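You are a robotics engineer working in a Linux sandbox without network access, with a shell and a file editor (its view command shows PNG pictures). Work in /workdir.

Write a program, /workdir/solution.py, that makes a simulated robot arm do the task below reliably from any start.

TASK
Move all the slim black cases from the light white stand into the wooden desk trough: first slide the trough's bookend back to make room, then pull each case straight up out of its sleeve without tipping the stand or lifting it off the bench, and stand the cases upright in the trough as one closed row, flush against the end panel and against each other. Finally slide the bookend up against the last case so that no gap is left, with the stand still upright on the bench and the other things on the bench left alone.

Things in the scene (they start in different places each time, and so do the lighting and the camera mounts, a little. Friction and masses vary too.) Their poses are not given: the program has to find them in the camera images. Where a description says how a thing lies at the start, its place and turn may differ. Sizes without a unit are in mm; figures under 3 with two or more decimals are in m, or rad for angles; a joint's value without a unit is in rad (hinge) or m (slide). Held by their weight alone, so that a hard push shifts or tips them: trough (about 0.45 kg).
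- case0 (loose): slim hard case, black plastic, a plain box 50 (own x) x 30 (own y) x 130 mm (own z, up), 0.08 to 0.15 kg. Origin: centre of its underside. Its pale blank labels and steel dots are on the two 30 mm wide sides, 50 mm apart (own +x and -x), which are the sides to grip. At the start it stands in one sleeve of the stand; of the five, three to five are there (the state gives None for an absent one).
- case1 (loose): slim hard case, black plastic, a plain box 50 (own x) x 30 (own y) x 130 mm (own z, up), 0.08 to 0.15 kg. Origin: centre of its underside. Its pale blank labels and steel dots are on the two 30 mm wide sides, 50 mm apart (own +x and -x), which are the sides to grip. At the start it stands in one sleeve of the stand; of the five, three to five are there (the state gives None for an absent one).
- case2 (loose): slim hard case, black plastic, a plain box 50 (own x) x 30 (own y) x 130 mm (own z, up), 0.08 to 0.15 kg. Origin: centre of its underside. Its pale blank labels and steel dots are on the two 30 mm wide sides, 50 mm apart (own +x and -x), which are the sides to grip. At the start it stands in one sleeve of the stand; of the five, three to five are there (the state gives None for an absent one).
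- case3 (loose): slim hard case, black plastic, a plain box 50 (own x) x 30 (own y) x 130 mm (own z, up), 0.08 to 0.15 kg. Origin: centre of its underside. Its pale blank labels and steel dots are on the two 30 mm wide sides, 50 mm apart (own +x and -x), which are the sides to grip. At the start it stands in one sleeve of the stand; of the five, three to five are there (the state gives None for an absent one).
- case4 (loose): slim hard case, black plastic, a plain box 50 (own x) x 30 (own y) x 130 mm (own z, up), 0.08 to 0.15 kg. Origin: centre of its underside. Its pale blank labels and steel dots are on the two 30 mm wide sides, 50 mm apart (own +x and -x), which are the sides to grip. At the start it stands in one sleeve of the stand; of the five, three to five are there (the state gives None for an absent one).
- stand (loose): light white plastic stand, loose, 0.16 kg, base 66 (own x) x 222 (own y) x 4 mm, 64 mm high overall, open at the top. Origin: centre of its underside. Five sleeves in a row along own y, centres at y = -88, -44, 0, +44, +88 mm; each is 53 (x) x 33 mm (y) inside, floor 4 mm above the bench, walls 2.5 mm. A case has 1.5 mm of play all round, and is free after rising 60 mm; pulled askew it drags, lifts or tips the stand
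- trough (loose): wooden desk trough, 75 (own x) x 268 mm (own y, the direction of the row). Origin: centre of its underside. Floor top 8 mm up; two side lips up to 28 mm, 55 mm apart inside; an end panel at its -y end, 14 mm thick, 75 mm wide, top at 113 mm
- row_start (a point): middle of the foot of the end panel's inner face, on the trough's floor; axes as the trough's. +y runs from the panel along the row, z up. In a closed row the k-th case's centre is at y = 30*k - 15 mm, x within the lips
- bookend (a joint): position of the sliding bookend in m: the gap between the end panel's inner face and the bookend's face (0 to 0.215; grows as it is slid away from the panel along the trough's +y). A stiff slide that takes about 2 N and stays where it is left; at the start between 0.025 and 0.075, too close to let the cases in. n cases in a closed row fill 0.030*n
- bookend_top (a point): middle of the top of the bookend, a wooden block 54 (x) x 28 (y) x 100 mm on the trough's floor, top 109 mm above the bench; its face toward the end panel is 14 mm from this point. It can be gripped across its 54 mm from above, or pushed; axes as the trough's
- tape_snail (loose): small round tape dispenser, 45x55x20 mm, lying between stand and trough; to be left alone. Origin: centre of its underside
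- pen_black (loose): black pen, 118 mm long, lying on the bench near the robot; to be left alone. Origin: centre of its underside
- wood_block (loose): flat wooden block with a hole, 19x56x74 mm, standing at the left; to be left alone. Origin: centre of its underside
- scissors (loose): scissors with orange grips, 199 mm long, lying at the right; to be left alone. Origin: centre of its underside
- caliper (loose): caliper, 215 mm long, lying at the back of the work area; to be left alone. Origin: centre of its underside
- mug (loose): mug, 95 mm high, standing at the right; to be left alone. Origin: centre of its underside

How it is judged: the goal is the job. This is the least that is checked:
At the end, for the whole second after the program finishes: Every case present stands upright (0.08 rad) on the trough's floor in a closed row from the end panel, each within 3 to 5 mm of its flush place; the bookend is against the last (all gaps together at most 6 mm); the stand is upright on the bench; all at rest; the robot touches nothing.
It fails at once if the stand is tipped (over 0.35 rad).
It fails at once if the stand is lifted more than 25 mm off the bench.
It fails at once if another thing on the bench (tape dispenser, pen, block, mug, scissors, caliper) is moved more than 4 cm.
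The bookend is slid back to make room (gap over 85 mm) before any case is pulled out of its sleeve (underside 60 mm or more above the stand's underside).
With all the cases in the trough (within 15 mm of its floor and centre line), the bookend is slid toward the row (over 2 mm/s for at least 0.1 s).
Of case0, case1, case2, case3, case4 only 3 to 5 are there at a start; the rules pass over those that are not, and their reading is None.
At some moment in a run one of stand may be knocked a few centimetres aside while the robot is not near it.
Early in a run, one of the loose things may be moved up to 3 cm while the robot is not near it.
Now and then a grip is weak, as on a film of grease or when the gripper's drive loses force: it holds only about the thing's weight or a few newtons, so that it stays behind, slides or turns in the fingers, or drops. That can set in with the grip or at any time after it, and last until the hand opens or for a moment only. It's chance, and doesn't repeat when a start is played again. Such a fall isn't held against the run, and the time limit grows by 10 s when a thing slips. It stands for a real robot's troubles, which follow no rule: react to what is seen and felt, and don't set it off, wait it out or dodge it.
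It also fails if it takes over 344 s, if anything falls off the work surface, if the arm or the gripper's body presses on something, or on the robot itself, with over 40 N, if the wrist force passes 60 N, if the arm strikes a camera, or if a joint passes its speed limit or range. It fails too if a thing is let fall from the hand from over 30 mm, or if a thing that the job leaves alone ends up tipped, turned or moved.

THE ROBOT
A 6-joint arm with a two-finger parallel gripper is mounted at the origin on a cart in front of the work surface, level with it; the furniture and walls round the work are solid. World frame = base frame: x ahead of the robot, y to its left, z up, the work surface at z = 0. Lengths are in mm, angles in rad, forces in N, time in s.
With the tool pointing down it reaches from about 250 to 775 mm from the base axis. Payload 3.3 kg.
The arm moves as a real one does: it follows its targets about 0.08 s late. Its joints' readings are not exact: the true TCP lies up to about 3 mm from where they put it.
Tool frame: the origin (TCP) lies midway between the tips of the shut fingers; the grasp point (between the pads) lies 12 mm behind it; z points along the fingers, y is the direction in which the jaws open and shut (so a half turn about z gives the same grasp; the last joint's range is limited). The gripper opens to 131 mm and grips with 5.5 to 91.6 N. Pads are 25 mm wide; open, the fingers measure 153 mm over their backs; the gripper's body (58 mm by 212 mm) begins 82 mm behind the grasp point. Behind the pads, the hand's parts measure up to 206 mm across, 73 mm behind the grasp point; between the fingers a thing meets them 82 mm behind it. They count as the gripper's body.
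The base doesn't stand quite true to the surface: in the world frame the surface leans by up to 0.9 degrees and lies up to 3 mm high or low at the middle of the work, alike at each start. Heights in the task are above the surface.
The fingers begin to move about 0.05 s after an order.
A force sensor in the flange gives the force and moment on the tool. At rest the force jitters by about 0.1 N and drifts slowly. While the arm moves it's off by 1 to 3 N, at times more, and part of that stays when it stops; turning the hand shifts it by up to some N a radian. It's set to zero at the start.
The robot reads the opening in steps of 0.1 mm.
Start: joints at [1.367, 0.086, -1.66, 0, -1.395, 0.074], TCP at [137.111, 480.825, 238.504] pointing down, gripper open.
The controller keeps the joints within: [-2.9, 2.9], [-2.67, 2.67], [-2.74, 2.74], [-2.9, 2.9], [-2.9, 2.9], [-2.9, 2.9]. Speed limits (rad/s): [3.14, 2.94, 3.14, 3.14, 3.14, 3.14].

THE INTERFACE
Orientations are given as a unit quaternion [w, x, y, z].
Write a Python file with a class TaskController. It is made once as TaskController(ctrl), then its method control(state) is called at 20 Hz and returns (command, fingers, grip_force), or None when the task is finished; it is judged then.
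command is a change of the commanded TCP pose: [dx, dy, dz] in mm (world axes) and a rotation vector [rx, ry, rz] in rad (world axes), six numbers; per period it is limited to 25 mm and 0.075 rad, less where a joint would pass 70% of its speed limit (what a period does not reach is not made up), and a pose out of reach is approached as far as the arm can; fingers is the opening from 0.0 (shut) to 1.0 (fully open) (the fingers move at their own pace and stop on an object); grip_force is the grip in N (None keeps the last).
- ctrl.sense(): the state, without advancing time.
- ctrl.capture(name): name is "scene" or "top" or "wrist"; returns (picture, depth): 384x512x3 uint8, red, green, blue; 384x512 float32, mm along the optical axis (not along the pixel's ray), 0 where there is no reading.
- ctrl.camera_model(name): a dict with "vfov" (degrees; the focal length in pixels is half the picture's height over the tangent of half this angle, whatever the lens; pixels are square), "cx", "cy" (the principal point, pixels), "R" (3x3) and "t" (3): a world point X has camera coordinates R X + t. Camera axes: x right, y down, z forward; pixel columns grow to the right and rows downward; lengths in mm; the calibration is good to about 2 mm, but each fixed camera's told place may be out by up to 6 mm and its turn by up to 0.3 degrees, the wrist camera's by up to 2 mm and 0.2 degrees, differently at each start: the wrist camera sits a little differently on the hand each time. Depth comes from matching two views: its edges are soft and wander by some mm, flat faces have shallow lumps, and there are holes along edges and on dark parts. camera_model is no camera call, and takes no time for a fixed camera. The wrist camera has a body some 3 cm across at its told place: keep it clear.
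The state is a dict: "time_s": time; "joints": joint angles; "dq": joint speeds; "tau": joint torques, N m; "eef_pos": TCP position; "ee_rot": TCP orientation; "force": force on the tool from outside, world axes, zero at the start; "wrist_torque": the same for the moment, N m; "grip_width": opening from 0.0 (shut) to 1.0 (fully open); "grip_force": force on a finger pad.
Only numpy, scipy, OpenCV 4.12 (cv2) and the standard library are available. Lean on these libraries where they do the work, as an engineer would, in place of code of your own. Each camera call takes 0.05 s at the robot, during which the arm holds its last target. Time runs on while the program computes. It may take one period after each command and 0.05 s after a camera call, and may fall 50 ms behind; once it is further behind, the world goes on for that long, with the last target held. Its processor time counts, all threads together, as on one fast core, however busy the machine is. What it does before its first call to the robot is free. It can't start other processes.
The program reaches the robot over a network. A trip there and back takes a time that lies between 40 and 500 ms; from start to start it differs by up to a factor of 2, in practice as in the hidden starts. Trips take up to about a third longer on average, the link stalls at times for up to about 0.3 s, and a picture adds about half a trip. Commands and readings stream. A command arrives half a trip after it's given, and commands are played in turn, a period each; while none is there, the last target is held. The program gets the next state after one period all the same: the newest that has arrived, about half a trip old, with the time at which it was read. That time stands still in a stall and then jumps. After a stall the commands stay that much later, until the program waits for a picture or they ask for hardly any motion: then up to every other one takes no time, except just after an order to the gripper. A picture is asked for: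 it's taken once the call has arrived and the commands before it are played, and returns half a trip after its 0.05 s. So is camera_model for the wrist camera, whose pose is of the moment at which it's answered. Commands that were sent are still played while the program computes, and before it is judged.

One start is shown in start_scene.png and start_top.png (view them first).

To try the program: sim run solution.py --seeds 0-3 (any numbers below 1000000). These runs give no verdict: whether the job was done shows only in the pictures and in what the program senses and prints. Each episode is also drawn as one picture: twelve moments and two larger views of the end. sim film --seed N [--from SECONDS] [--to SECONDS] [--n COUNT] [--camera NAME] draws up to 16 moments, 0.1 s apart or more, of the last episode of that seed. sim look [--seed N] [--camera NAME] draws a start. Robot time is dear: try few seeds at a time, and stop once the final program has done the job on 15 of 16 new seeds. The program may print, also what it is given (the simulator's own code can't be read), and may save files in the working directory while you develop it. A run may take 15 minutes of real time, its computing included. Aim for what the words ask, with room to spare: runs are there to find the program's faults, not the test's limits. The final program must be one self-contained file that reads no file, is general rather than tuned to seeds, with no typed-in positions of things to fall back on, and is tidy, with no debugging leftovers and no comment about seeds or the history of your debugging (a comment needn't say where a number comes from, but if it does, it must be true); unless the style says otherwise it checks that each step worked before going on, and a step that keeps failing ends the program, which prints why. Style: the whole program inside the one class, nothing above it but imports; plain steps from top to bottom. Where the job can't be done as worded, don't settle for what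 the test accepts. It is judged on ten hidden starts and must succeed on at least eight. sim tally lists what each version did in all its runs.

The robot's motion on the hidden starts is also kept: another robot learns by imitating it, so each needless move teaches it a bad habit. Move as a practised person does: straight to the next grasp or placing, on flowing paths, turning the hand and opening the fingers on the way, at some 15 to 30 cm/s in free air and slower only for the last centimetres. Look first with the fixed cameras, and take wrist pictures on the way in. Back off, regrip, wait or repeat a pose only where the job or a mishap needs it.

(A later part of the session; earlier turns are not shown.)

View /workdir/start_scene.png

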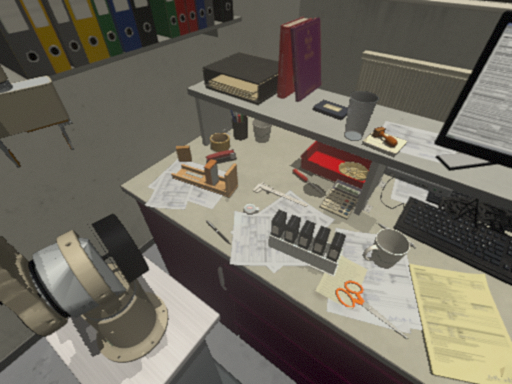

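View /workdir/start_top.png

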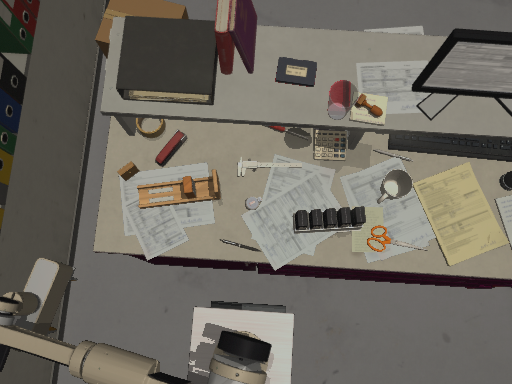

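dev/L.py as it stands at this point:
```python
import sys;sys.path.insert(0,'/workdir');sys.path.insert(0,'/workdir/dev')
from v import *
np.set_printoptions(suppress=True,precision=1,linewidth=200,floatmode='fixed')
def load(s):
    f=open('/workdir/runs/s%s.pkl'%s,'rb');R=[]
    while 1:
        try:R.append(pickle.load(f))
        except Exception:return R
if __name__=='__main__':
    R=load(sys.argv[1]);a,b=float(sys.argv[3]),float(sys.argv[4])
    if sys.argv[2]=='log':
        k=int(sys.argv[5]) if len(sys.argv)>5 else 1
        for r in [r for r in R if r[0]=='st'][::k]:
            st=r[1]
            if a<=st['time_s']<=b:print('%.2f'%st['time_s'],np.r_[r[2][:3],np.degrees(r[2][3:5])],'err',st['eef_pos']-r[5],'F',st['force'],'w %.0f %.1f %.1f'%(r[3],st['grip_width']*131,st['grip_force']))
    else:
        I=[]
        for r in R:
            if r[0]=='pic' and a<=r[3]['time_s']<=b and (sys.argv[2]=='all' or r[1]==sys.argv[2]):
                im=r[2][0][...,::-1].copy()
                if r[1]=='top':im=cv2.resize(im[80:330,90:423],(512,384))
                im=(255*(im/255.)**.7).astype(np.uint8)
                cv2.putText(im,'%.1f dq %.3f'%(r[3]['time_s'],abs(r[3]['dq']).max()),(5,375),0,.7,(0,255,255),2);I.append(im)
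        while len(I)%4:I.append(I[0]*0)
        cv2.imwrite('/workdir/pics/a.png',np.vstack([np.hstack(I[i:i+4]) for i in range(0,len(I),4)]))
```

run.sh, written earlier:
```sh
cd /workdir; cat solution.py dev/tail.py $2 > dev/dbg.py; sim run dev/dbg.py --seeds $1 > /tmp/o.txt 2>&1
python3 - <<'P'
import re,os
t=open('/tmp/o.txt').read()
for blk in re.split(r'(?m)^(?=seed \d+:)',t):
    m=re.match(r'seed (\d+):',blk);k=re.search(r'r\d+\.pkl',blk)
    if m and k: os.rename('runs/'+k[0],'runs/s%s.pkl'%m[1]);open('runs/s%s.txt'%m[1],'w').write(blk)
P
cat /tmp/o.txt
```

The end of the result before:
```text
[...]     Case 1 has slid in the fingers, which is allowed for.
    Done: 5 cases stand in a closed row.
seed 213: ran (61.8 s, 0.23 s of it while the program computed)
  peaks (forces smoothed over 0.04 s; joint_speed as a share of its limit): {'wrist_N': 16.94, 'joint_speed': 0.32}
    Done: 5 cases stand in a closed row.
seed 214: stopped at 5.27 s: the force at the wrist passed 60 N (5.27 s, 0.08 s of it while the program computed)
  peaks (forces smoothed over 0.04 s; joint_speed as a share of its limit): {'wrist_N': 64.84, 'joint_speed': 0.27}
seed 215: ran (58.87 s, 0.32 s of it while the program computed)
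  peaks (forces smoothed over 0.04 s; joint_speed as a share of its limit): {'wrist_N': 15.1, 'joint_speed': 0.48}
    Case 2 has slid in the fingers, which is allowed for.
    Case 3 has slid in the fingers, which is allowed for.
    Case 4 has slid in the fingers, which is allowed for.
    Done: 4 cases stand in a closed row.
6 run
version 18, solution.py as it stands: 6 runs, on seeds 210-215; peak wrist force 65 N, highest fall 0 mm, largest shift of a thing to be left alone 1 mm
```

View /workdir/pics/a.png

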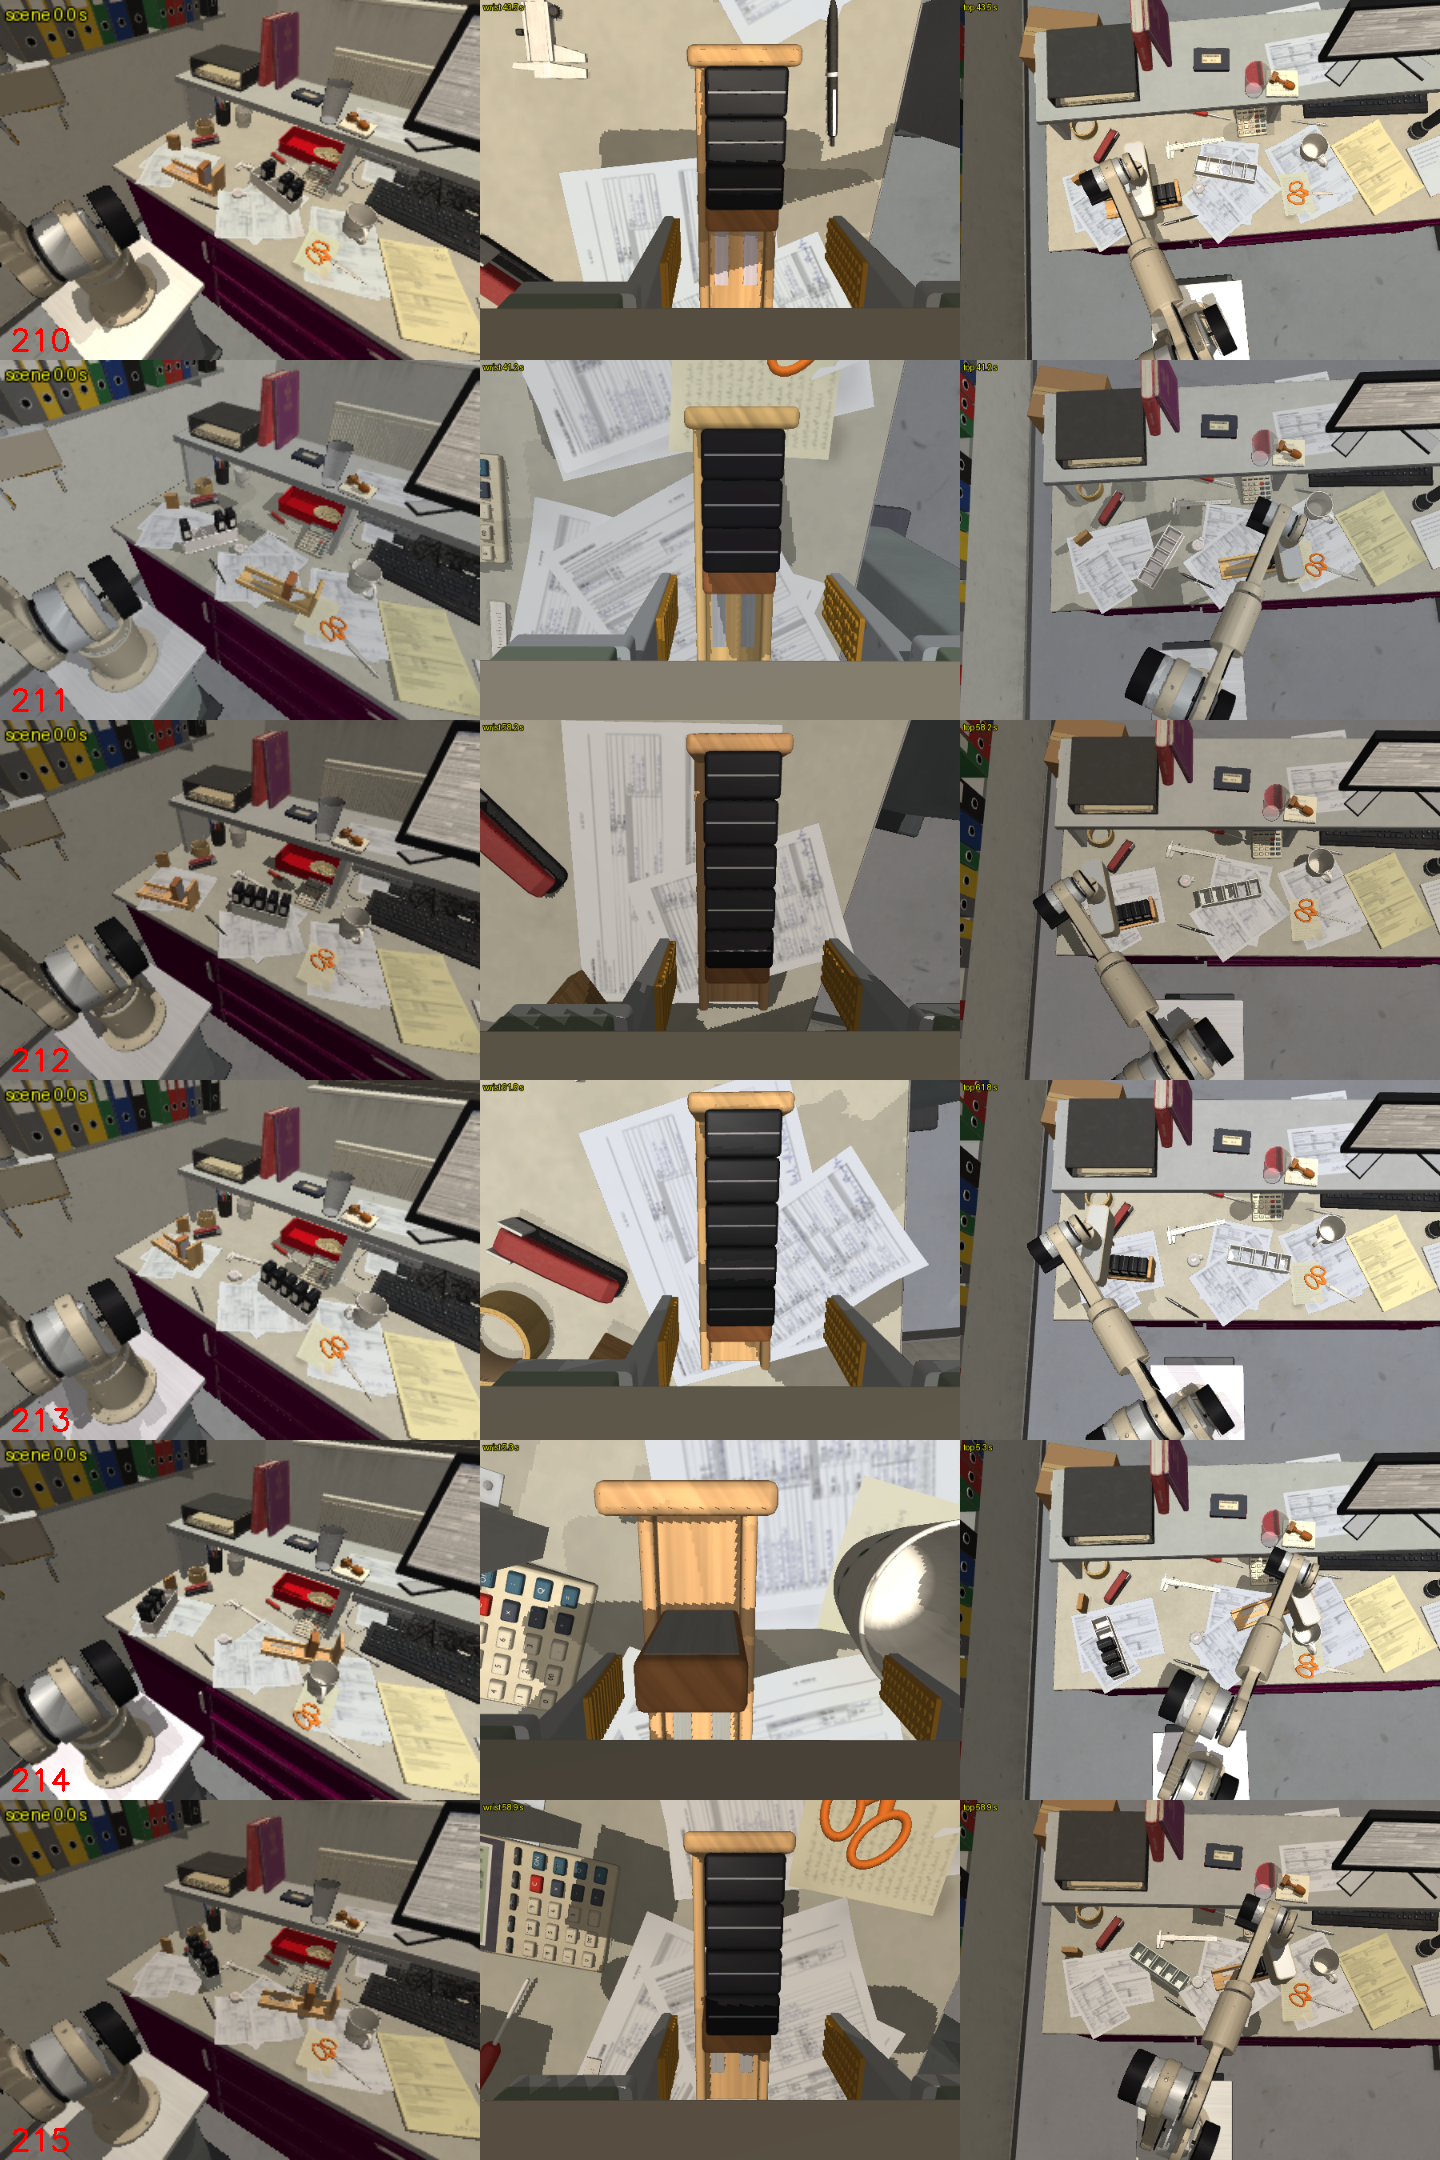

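```bash
cd /workdir; (cat /tmp/stop.py; echo TSTOP=4.2) > /tmp/y.py; bash dev/run.sh 214 /tmp/y.py | cut -c1-200; (cat /tmp/stop.py; echo TSTOP=38) > /tmp/y.py; bash dev/run.sh 212,215 /tmp/y.py | cut -c1-200; python3 dev/L.py 214 all 0 6
```

View /workdir/pics/a.png

```text
seed 214: ran (5.66 s, 0.09 s of it while the program computed)
  peaks (forces smoothed over 0.04 s; joint_speed as a share of its limit): {'wrist_N': 2.27, 'joint_speed': 0.27}
  printed:
    LOG r25633264671.pkl
    0.00   find_stand [437.22 295.69   0.   111.25   0.     0.  ] [0 0 1 1 1] [70ms]
    0.00 > look_at_trough
    4.00   find_bookend 63.36 [0ms]
    4.00 < look_at_trough [ 598.27 -372.2    -0.     17.81    0.     -0.  ] gap 63.36 shelf 669 shift [-0.63  2.67] lean [-0.03 -0.14]
    4.00 > draw_in
seed 214 drawn, picture: /workdir/pics/film_78_214.png
1 run
seed 212: ran (39.47 s, 0.27 s of it while the program computed)
  peaks (forces smoothed over 0.04 s; joint_speed as a share of its limit): {'wrist_N': 32.62, 'joint_speed': 0.3}
  printed:
    LOG r25643764252.pkl
    0.00   find_stand [ 518.85 -116.44    0.   -168.74    0.      0.  ] [1 1 1 1 1] [60ms]
    0.00 > look_at_trough
    2.87   find_bookend 47.45 [0ms]
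    2.87 < look_at_trough [432.2  150.53  -0.    12.23  -0.    -0.  ] gap 47.45 shelf 673 shift [-3.96  1.59] lean [-0.23 -0.01]
    2.87 > slide_bookend
    8.69   find_standing_case [500.3  -25.14   5.94  11.23   0.     0.  ] [12ms]
    12.19   find_held_case [  0.54  -3.15 -89.14   0.    -0.12   0.31] [16ms]
    12.19   find_row_end 0.0 trough [437.44 157.42  -0.76  12.23   0.     0.  ] [0ms]
    14.65   find_held_case [ -3.68  -2.31 -81.82   0.     0.13   1.87] [12ms]
    Case 1 has slid in the fingers, which is allowed for.
    14.65   find_row_end 0.0 trough [449.58 160.57   0.47  12.52   0.     0.  ] [0ms]
    16.83   find_stand [ 514.9  -114.85    0.   -168.74    0.      0.  ] [0 1 1 1 1] [56ms]
    19.02   find_standing_case [508.24 -67.36   6.55  10.87   0.     0.  ] [12ms]
    22.82   find_held_case [  0.17  -4.07 -89.44   0.    -0.12   0.  ] [16ms]
    22.82   find_row_end 29.74 trough [450.75 161.    -0.59  12.67   0.     0.  ] [0ms]
    24.97   find_stand [ 517.84 -114.26    0.   -168.74    0.      0.  ] [0 0 1 1 1] [64ms]
    27.31   find_standing_case [ 516.48 -111.14    6.95   11.67    0.      0.  ] [12ms]
    31.32   find_held_case [  0.03  -3.24 -89.59   0.    -0.05   0.44] [22ms]
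    31.32   find_row_end 58.85 trough [450.26 161.7   -0.47  12.62   0.     0.  ] [0ms]
    33.46   find_stand [ 520.81 -113.83    0.   -171.74    0.      0.  ] [0 0 0 1 1] [66ms]
    36.07   find_standing_case [ 524.12 -153.63    7.28   10.97    0.      0.  ] [19ms]
seed 215: ran (39.47 s, 0.28 s of it while the program computed)
  peaks (forces smoothed over 0.04 s; joint_speed as a share of its limit): {'wrist_N': 14.88, 'joint_speed': 0.37}
  printed:
    LOG r25643758077.pkl
    0.00   find_stand [550.4  163.04   0.   150.56   0.     0.  ] [1 1 0 1 1] [56ms]
    0.00 > look_at_trough
    4.06   find_bookend 63.29 [0ms]
    4.06 < look_at_trough [ 597.9  -361.97   -0.     15.42    0.     -0.  ] gap 63.29 shelf 670 shift [-2.31 -1.46] lean [-0.4  -0.36]
    4.06 > draw_in
    8.07 < draw_in [ 547.55 -324.2     0.     15.42    0.      0.  ]
    8.07 > look_at_trough
    9.39   find_bookend 77.71 [0ms]
    9.39 < look_at_trough [ 549.17 -338.71   -0.45   13.61    0.      0.  ] gap 77.71 shelf 670 shift [-2.31 -1.46] lean [-0.4  -0.36]
    9.39 > slide_bookend
    14.81   find_stand [546.61 158.96   0.   150.56   0.     0.  ] [1 1 0 1 1] [64ms]
    14.81 > draw_in
    18.85 < draw_in [503.1  104.57   0.   150.56   0.     0.  ]
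    20.41   find_standing_case [546.71 182.82  -2.45 -29.07   0.     0.  ] [12ms]
    25.07   find_held_case [  0.29  -2.66 -89.69   0.    -0.23  -0.31] [16ms]
    25.07   find_row_end 0.0 trough [ 551.33 -336.95   -0.84   13.34    0.      0.  ] [0ms]
    26.82   find_stand [503.44 111.27   0.   150.56   0.     0.  ] [0 1 0 1 1] [56ms]
    29.76   find_standing_case [524.21 143.96  -2.4  -28.54   0.     0.  ] [8ms]
    34.24   find_held_case [  1.05  -0.77 -86.18   0.    -0.5   -0.31] [16ms]
    Case 2 has slid in the fingers, which is allowed for.
    34.24   find_row_end 30.83 trough [ 551.35 -336.55   -1.26   13.67    0.      0.  ] [0ms]
    35.94   find_stand [504.58 107.19   0.   150.56   0.     0.  ] [0 0 0 1 1] [67ms]
seed 212 drawn, picture: /workdir/pics/film_80_212.png
seed 215 drawn, picture: /workdir/pics/film_80_215.png
2 run
```

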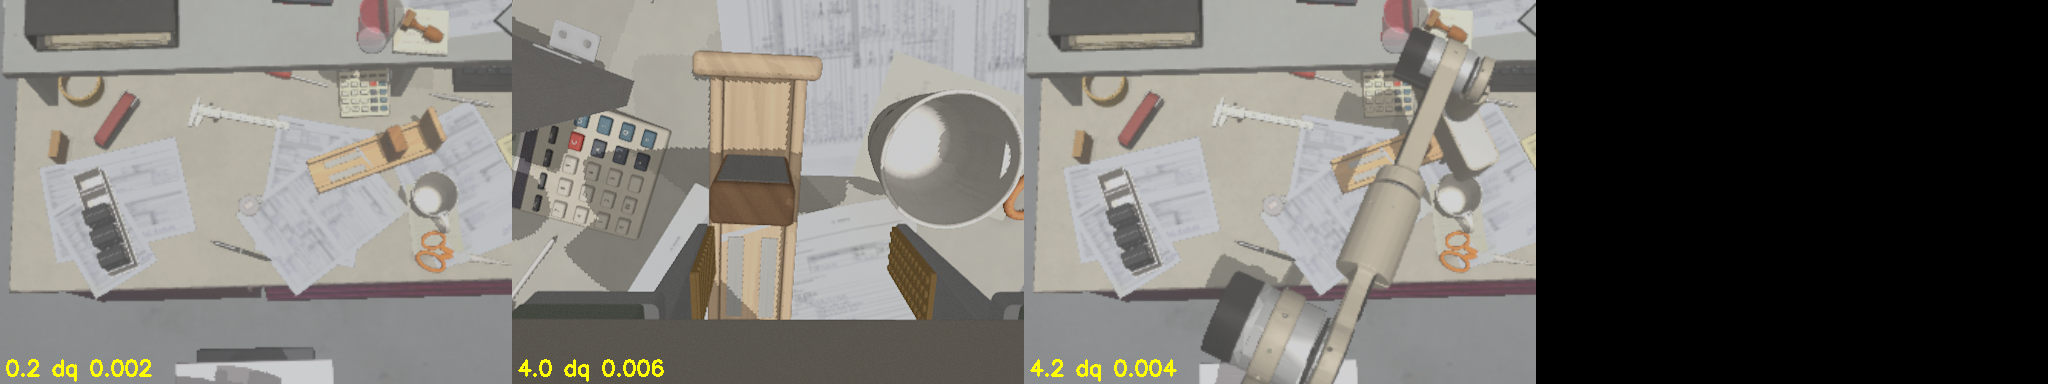

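```bash
cd /workdir; python3 dev/L.py 212 all 0 17; cp pics/a.png pics/b.png; python3 dev/L.py 215 wrist 20 36; python3 dev/L.py 215 log 29.7 34.3 3
```

View /workdir/pics/b.png

View /workdir/pics/a.png

```text
29.86 [525.1 148.9 172.9 -29.3   0.0] err [ 0.3 -1.7  5.4] F [-0.1 -4.7 -0.3] w 74 74.0 0.0
30.01 [525.1 146.5 146.2 -28.7   0.0] err [-0.2  0.9 31.4] F [ 0.1 -4.5 -0.2] w 74 74.0 0.0
30.16 [525.2 145.7 124.3 -28.5   0.0] err [ 0.5  1.8 45.2] F [ 0.7 -3.7  2.0] w 74 74.0 0.0
30.31 [525.2 145.7 105.9 -28.5   0.0] err [-1.2  1.1 35.3] F [ 0.0 -6.0 -1.1] w 74 74.0 0.0
30.46 [525.2 145.7  91.1 -28.5   0.0] err [-2.0  0.5 27.4] F [-0.3 -4.3  0.2] w 74 74.0 0.0
30.61 [525.2 145.7  87.6 -28.5   0.0] err [-0.7 -0.1 13.4] F [-0.6 -3.1  0.5] w 74 74.0 0.0
30.76 [525.2 145.7  87.6 -28.5   0.0] err [-1.3 -1.2 -1.0] F [-0.4 -3.7 -1.2] w 0 74.0 0.0
30.91 [525.2 145.7  87.6 -28.5   0.0] err [-1.0 -1.5 -3.5] F [-0.2 -4.3 -0.0] w 0 70.2 0.0
31.06 [525.2 145.7  87.8 -28.5   0.0] err [-0.9 -1.6 -3.8] F [ 0.1 -4.2  0.1] w 0 50.0 16.0
31.21 [525.2 145.7  94.8 -28.5   0.0] err [ -0.9  -1.6 -10.7] F [ 0.2 -4.1  0.0] w 0 50.0 16.0
31.36 [525.2 145.7 111.6 -28.5   0.0] err [ -0.7  -1.5 -27.5] F [ 0.0 -4.0 -0.0] w 0 50.0 16.0
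31.51 [525.2 145.7 129.6 -28.5   0.0] err [ -2.6  -2.0 -39.9] F [-0.2 -3.9 -3.9] w 0 50.0 16.0
31.66 [525.2 145.7 149.0 -28.5   0.0] err [ -1.0  -1.3 -38.9] F [ 1.1 -3.3 -1.8] w 0 50.0 16.0
31.81 [525.2 145.7 180.5 -28.5   0.0] err [  0.1  -1.0 -50.4] F [-0.2 -5.2 -2.2] w 0 50.0 16.0
31.95 [525.2 145.7 220.1 -28.5   0.0] err [ -0.5  -1.2 -71.6] F [-0.1 -4.2 -2.6] w 0 50.0 16.0
32.11 [525.4 137.5 252.6 -27.7   0.0] err [ -1.3   6.8 -70.3] F [-0.8 -4.4 -3.1] w 0 50.0 16.0
32.25 [526.5 103.0 261.2 -24.4   0.0] err [ -1.7  41.4 -40.1] F [ 0.6 -4.1 -1.9] w 0 50.0 16.0
32.41 [527.8  60.3 262.4 -20.2   0.0] err [-1.5 73.3 -8.0] F [ 0.9 -1.5  0.7] w 0 50.0 16.0
32.56 [529.1  17.6 263.6 -16.0   0.0] err [ 0.1 79.9 -0.2] F [ 1.3 -4.5  0.2] w 0 50.0 16.0
32.71 [530.4 -25.2 264.9 -11.8   0.0] err [-0.5 78.4 -0.8] F [ 0.8 -3.4 -2.0] w 0 50.0 16.0
32.86 [531.7 -67.9 266.1  -7.6   0.0] err [-0.9 77.8 -1.2] F [-0.6 -2.7 -1.0] w 0 50.0 16.0
33.01 [ 533.0 -110.6  267.3   -3.4    0.0] err [-3.2 77.7 -1.1] F [ 0.2 -4.4 -0.9] w 0 50.0 16.0
33.16 [ 534.3 -153.3  268.5    0.8    0.0] err [-3.0 77.7 -0.2] F [ 1.7 -5.2 -0.0] w 0 50.0 16.0
33.31 [ 535.6 -196.0  269.7    5.0    0.0] err [-3.1 77.7 -0.2] F [ 0.7 -4.3 -0.6] w 0 50.0 16.0
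33.46 [ 536.9 -238.8  270.9    9.2    0.0] err [-3.2 77.7 -0.1] F [ 0.7 -4.5 -2.3] w 0 50.0 16.0
33.61 [ 537.9 -273.3  267.1   12.5    0.0] err [-3.0 69.5  5.0] F [ 0.8 -2.6 -2.6] w 0 50.0 16.0
33.76 [ 538.2 -281.5  255.9   13.3    0.0] err [-2.0 35.1 17.1] F [ 1.7 -5.1 -1.0] w 0 50.0 16.0
33.91 [ 538.2 -281.5  254.2   13.3    0.0] err [-1.7  3.5 13.5] F [ 1.8 -6.7 -0.7] w 0 50.0 16.0
```

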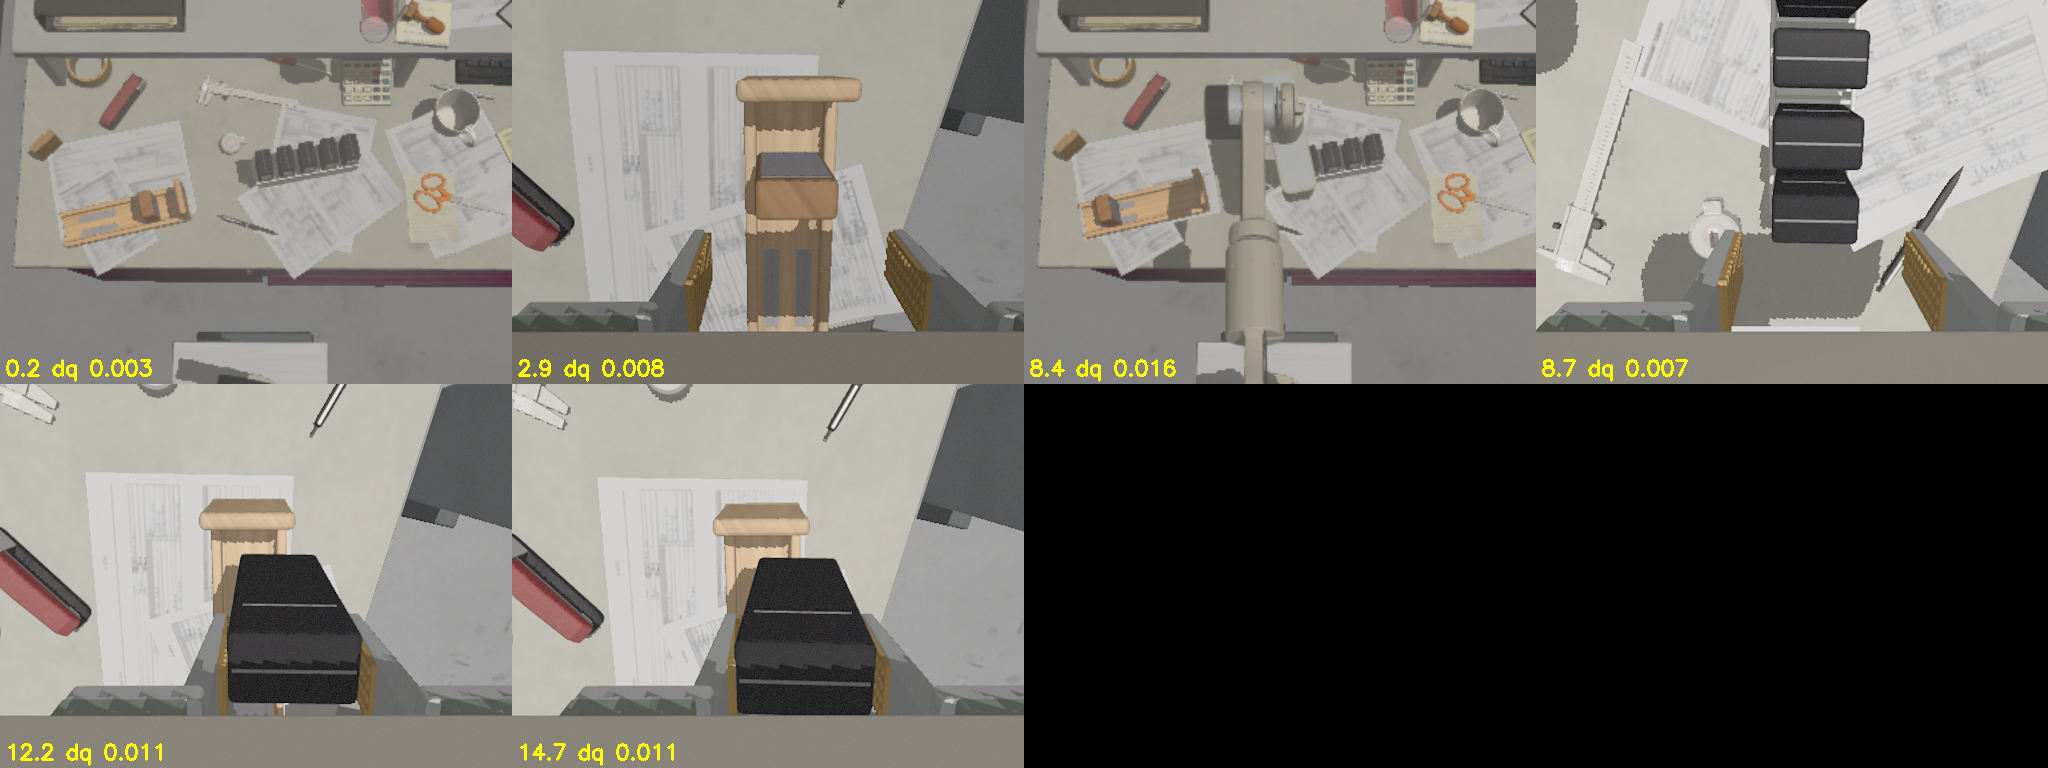

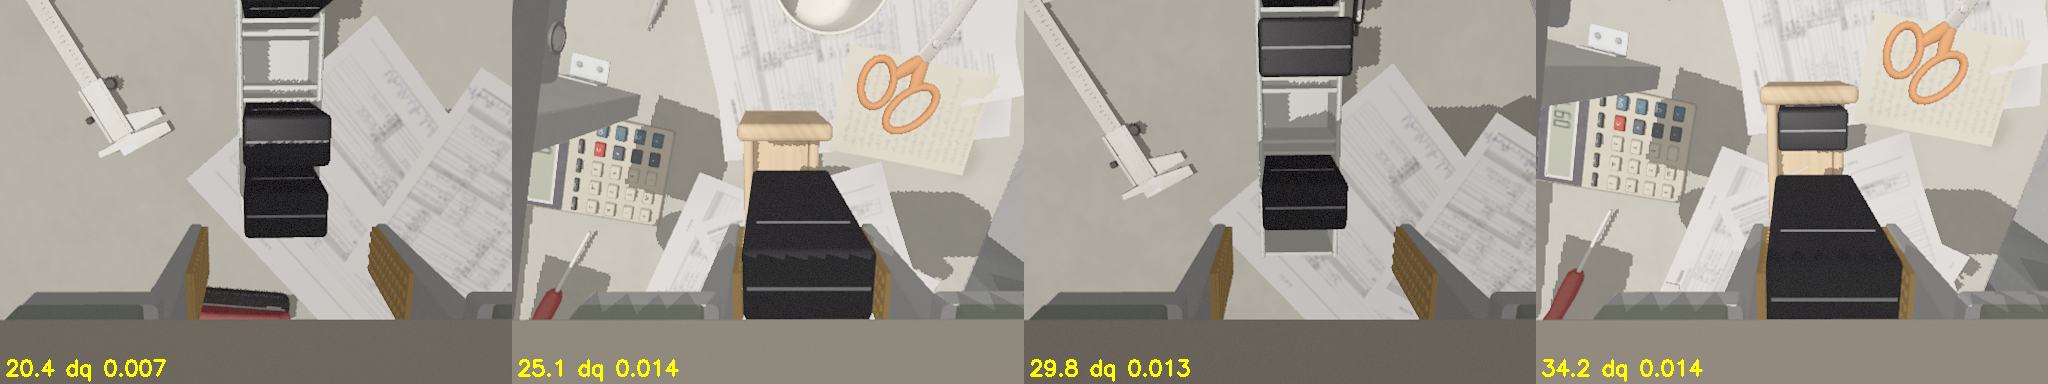

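```bash
cd /workdir; cat > /tmp/q.py <<'P'
import sys;sys.path.insert(0,'/workdir/dev')
from L import *
for s in (215,212,12,23,100,101,102,104,105):
    R=load(s);last=None;out=[]
    for i,r in enumerate(R):
        if r[0]=='st': last=r
        if r[0]=='pic' and r[1]=='wrist':
            st=r[3]; e=st['eef_pos']-last[5]; out.append('%.0f:%.1f/%.3f'%(st['time_s'],np.linalg.norm(e),abs(st['dq']).max()))
    S=[r for r in R if r[0]=='st']
    mx=max(np.linalg.norm(b[5]-a[5]) for a,b in zip(S,S[1:]))
    print(s,'maxstep %.1f'%mx,' '.join(out))
P
python3 /tmp/q.py; python3 dev/L.py 215 log 25 30 2
```

```text
215 maxstep 14.4 4:1.2/0.005 9:2.0/0.008 15:1.2/0.011 20:1.5/0.007 25:3.7/0.014 30:2.7/0.013 34:2.7/0.014
212 maxstep 14.4 3:1.9/0.008 9:1.2/0.007 12:1.9/0.011 15:2.3/0.011 19:0.9/0.011 23:1.7/0.013 27:0.7/0.004 31:1.9/0.014 36:1.0/0.007
12 maxstep 14.5 3:2.0/0.008 9:1.4/0.001 15:1.2/0.005 19:2.0/0.015 23:1.0/0.009 27:2.1/0.014 32:1.0/0.007 37:2.2/0.011 42:0.7/0.009 46:2.2/0.012 51:1.3/0.006 56:2.1/0.014 59:1.3/0.009 63:2.8/0.015
23 maxstep 14.5 4:1.5/0.005 9:0.9/0.004 14:2.0/0.003 19:2.9/0.004 24:2.3/0.009 29:1.2/0.005 34:2.4/0.012 39:0.7/0.006 43:2.3/0.014 48:0.5/0.007 52:2.0/0.010 57:0.5/0.006 61:1.9/0.008 65:0.5/0.008 68:0.8/0.006
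100 maxstep 14.4 4:1.5/0.005 10:1.2/0.004 14:2.6/0.012 19:3.4/0.010 24:1.4/0.006 29:3.1/0.013 34:1.3/0.008 35:2.3/0.023 39:2.4/0.013 43:1.3/0.005 46:1.0/0.004
101 maxstep 14.3 3:1.7/0.008 9:1.4/0.010 13:3.1/0.013 17:0.7/0.009 21:2.8/0.013 26:0.6/0.005 30:2.6/0.010 34:0.5/0.008 37:0.8/0.006
102 maxstep 14.5 4:1.5/0.008 10:1.1/0.004 14:2.4/0.011 20:0.9/0.003 24:2.3/0.008 30:1.1/0.001 34:1.7/0.010 39:1.3/0.003 43:1.6/0.012 47:0.6/0.006 51:0.9/0.006
104 maxstep 14.5 4:1.4/0.008 7:1.1/0.004 13:2.0/0.002 17:2.8/0.013 22:1.3/0.006 27:2.9/0.011 31:0.7/0.013 35:2.6/0.015 40:0.7/0.015 44:2.6/0.014 48:0.9/0.013 52:3.2/0.013 55:0.8/0.011 59:0.8/0.006
105 maxstep 14.4 4:1.2/0.009 9:1.5/0.006 14:1.1/0.011 19:1.7/0.010 23:2.3/0.010 28:1.0/0.007 32:2.5/0.015 36:1.4/0.011 40:2.4/0.014 43:1.2/0.007 47:1.7/0.005
25.17 [ 544.1 -311.0  252.4   13.7   -0.1] err [-0.5 -0.3  4.8] F [ 1.4 -4.0 -0.8] w 0 49.8 16.0
25.27 [ 545.0 -311.4  238.8   13.5    0.1] err [-1.7 -0.5 17.5] F [ 1.5 -4.1 -1.4] w 0 49.8 16.0
25.37 [ 545.6 -312.1  220.9   13.3    0.2] err [-2.4 -0.3 33.4] F [ 0.9 -3.9 -0.4] w 0 49.8 16.0
25.47 [ 545.8 -312.9  202.9   13.3    0.2] err [-1.7 -0.2 43.7] F [ 2.0 -3.9  0.6] w 0 49.8 16.0
25.57 [ 546.0 -313.7  184.9   13.3    0.2] err [-1.0  0.1 45.0] F [ 1.6 -3.9  0.8] w 0 49.8 16.0
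25.67 [ 546.2 -314.5  166.9   13.3    0.2] err [-1.6  0.6 43.0] F [ 0.8 -4.5 -1.5] w 0 49.8 16.0
25.77 [ 546.4 -315.3  149.1   13.3    0.2] err [-2.0  0.8 42.3] F [ 1.6 -4.0 -0.1] w 0 49.8 16.0
25.87 [ 546.6 -316.0  134.0   13.3    0.2] err [-2.0  0.7 39.6] F [ 2.2 -4.0 -1.0] w 0 49.8 16.0
25.97 [ 546.7 -316.5  124.1   13.3    0.2] err [-1.9  0.4 31.7] F [ 1.9 -3.8 -0.8] w 0 49.8 16.0
26.07 [ 546.8 -316.9  116.9   13.3    0.2] err [-2.0  0.1 21.6] F [ 2.0 -4.5 -0.8] w 0 49.8 16.0
26.17 [ 546.9 -317.3  110.0   13.3    0.2] err [-2.1  0.2 14.9] F [ 1.7 -3.9 -3.1] w 0 49.8 16.0
26.27 [ 547.0 -318.0  104.6   13.3    0.2] err [-1.7  0.2 12.2] F [ 0.6 -4.1 -0.9] w 0 49.8 16.0
26.37 [ 547.3 -319.2  102.2   13.3    0.2] err [-1.1  0.7  9.0] F [ 1.6 -4.4 -0.4] w 0 49.8 16.0
26.47 [ 547.7 -320.6  101.3   13.3    0.2] err [-1.1  1.6  3.8] F [ 1.2 -3.8 -0.7] w 0 49.8 16.0
26.57 [ 547.8 -321.4  100.9   13.3    0.2] err [-1.5  1.8 -0.5] F [ 0.9 -4.2 -1.2] w 0 49.8 16.0
26.67 [ 547.9 -321.5  100.9   13.3    0.2] err [-2.0  1.0 -3.0] F [ 0.7 -1.1 10.9] w 0 49.8 16.0
26.77 [ 547.9 -321.5  100.6   13.3    0.2] err [-1.9  0.1 -2.8] F [ 1.0 -0.8 10.7] w 74 49.8 16.0
27.18 [ 547.9 -321.5  102.8   13.3    0.2] err [-2.1 -0.5 -6.5] F [ 1.2 -4.2 -0.0] w 74 73.4 0.0
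27.29 [ 547.9 -321.5  113.4   13.3    0.2] err [ -1.6  -0.7 -16.7] F [ 1.2 -4.0  0.2] w 74 74.0 0.0
27.39 [ 547.9 -321.5  132.5   13.3    0.2] err [ -0.8  -0.9 -35.2] F [ 1.1 -4.5  0.2] w 74 74.0 0.0
27.49 [ 547.9 -321.0  153.4   13.3    0.2] err [  0.1  -1.7 -53.8] F [ 2.8 -4.2 -1.8] w 74 74.0 0.0
27.59 [ 547.5 -313.3  169.0   12.6    0.2] err [ -1.0  -8.5 -57.1] F [-0.2 -4.7 -1.5] w 74 74.0 0.0
27.69 [ 546.5 -292.4  174.9   10.7    0.2] err [  1.0 -29.9 -41.1] F [ 1.3 -4.0  0.3] w 74 74.0 0.0
27.79 [ 545.1 -264.4  175.6    8.2    0.2] err [  2.7 -57.8 -20.5] F [ 0.5 -5.8  0.7] w 74 74.0 0.0
27.89 [ 543.7 -235.9  175.9    5.6    0.2] err [  4.6 -77.1  -6.6] F [ 0.3 -7.2  0.8] w 74 74.0 0.0
27.99 [ 542.3 -207.3  176.2    3.0    0.2] err [  4.3 -81.7  -2.0] F [ 2.2 -6.3 -0.7] w 74 74.0 0.0
28.09 [ 541.0 -178.8  176.5    0.4    0.2] err [  2.7 -80.5  -2.6] F [ 0.9 -4.7  0.3] w 74 74.0 0.0
28.19 [ 539.6 -150.2  176.8   -2.2    0.1] err [  2.6 -80.0  -2.7] F [ 0.7 -4.6 -2.0] w 74 74.0 0.0
28.29 [ 538.2 -121.7  177.1   -4.8    0.1] err [  2.9 -80.0  -2.5] F [ 2.1 -4.6  0.2] w 74 74.0 0.0
28.39 [536.8 -93.1 177.4  -7.4   0.1] err [  3.2 -80.0  -2.4] F [ 1.6 -5.3  0.5] w 74 74.0 0.0
28.49 [535.4 -64.5 177.7 -10.0   0.1] err [  3.4 -80.0  -2.4] F [ 1.6 -4.5  0.1] w 74 74.0 0.0
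28.58 [534.1 -36.0 178.0 -12.6   0.1] err [  3.7 -82.4  -2.4] F [ 2.4 -4.7  0.3] w 74 74.0 0.0
28.69 [532.7  -7.4 178.3 -15.2   0.1] err [  3.8 -79.9  -2.3] F [ 1.2 -4.1 -0.9] w 74 74.0 0.0
28.79 [531.3  21.1 178.6 -17.8   0.1] err [  4.0 -79.7  -2.2] F [-0.2 -4.6 -0.2] w 74 74.0 0.0
28.89 [529.9  49.7 178.9 -20.4   0.0] err [  4.2 -79.5  -2.2] F [-0.5 -5.3 -1.5] w 74 74.0 0.0
28.99 [528.5  78.2 179.2 -23.0   0.0] err [  4.3 -79.2  -2.2] F [-1.4 -5.9  0.1] w 74 74.0 0.0
29.09 [527.1 106.8 179.5 -25.6   0.0] err [  4.5 -78.9  -2.2] F [-0.8 -3.4 -1.6] w 74 74.0 0.0
29.18 [525.9 132.5 179.8 -27.9   0.0] err [  3.7 -78.3  -2.6] F [ 1.4 -4.4 -0.5] w 74 74.0 0.0
29.29 [525.2 146.8 180.0 -29.2   0.0] err [  1.7 -61.6  -2.1] F [-1.5 -3.3  0.5] w 74 74.0 0.0
29.39 [525.1 149.6 180.0 -29.4   0.0] err [  1.2 -36.0  -1.0] F [-0.5 -3.4 -0.9] w 74 74.0 0.0
29.49 [525.1 149.5 179.5 -29.4   0.0] err [  0.9 -12.9  -0.2] F [-0.0 -2.8  1.2] w 74 74.0 0.0
29.86 [525.1 148.9 172.9 -29.3   0.0] err [ 0.3 -1.7  5.4] F [-0.1 -4.7 -0.3] w 74 74.0 0.0
29.93 [525.1 147.2 155.9 -28.9   0.0] err [-0.0 -0.0 22.1] F [ 0.1 -4.8 -0.5] w 74 74.0 0.0
```

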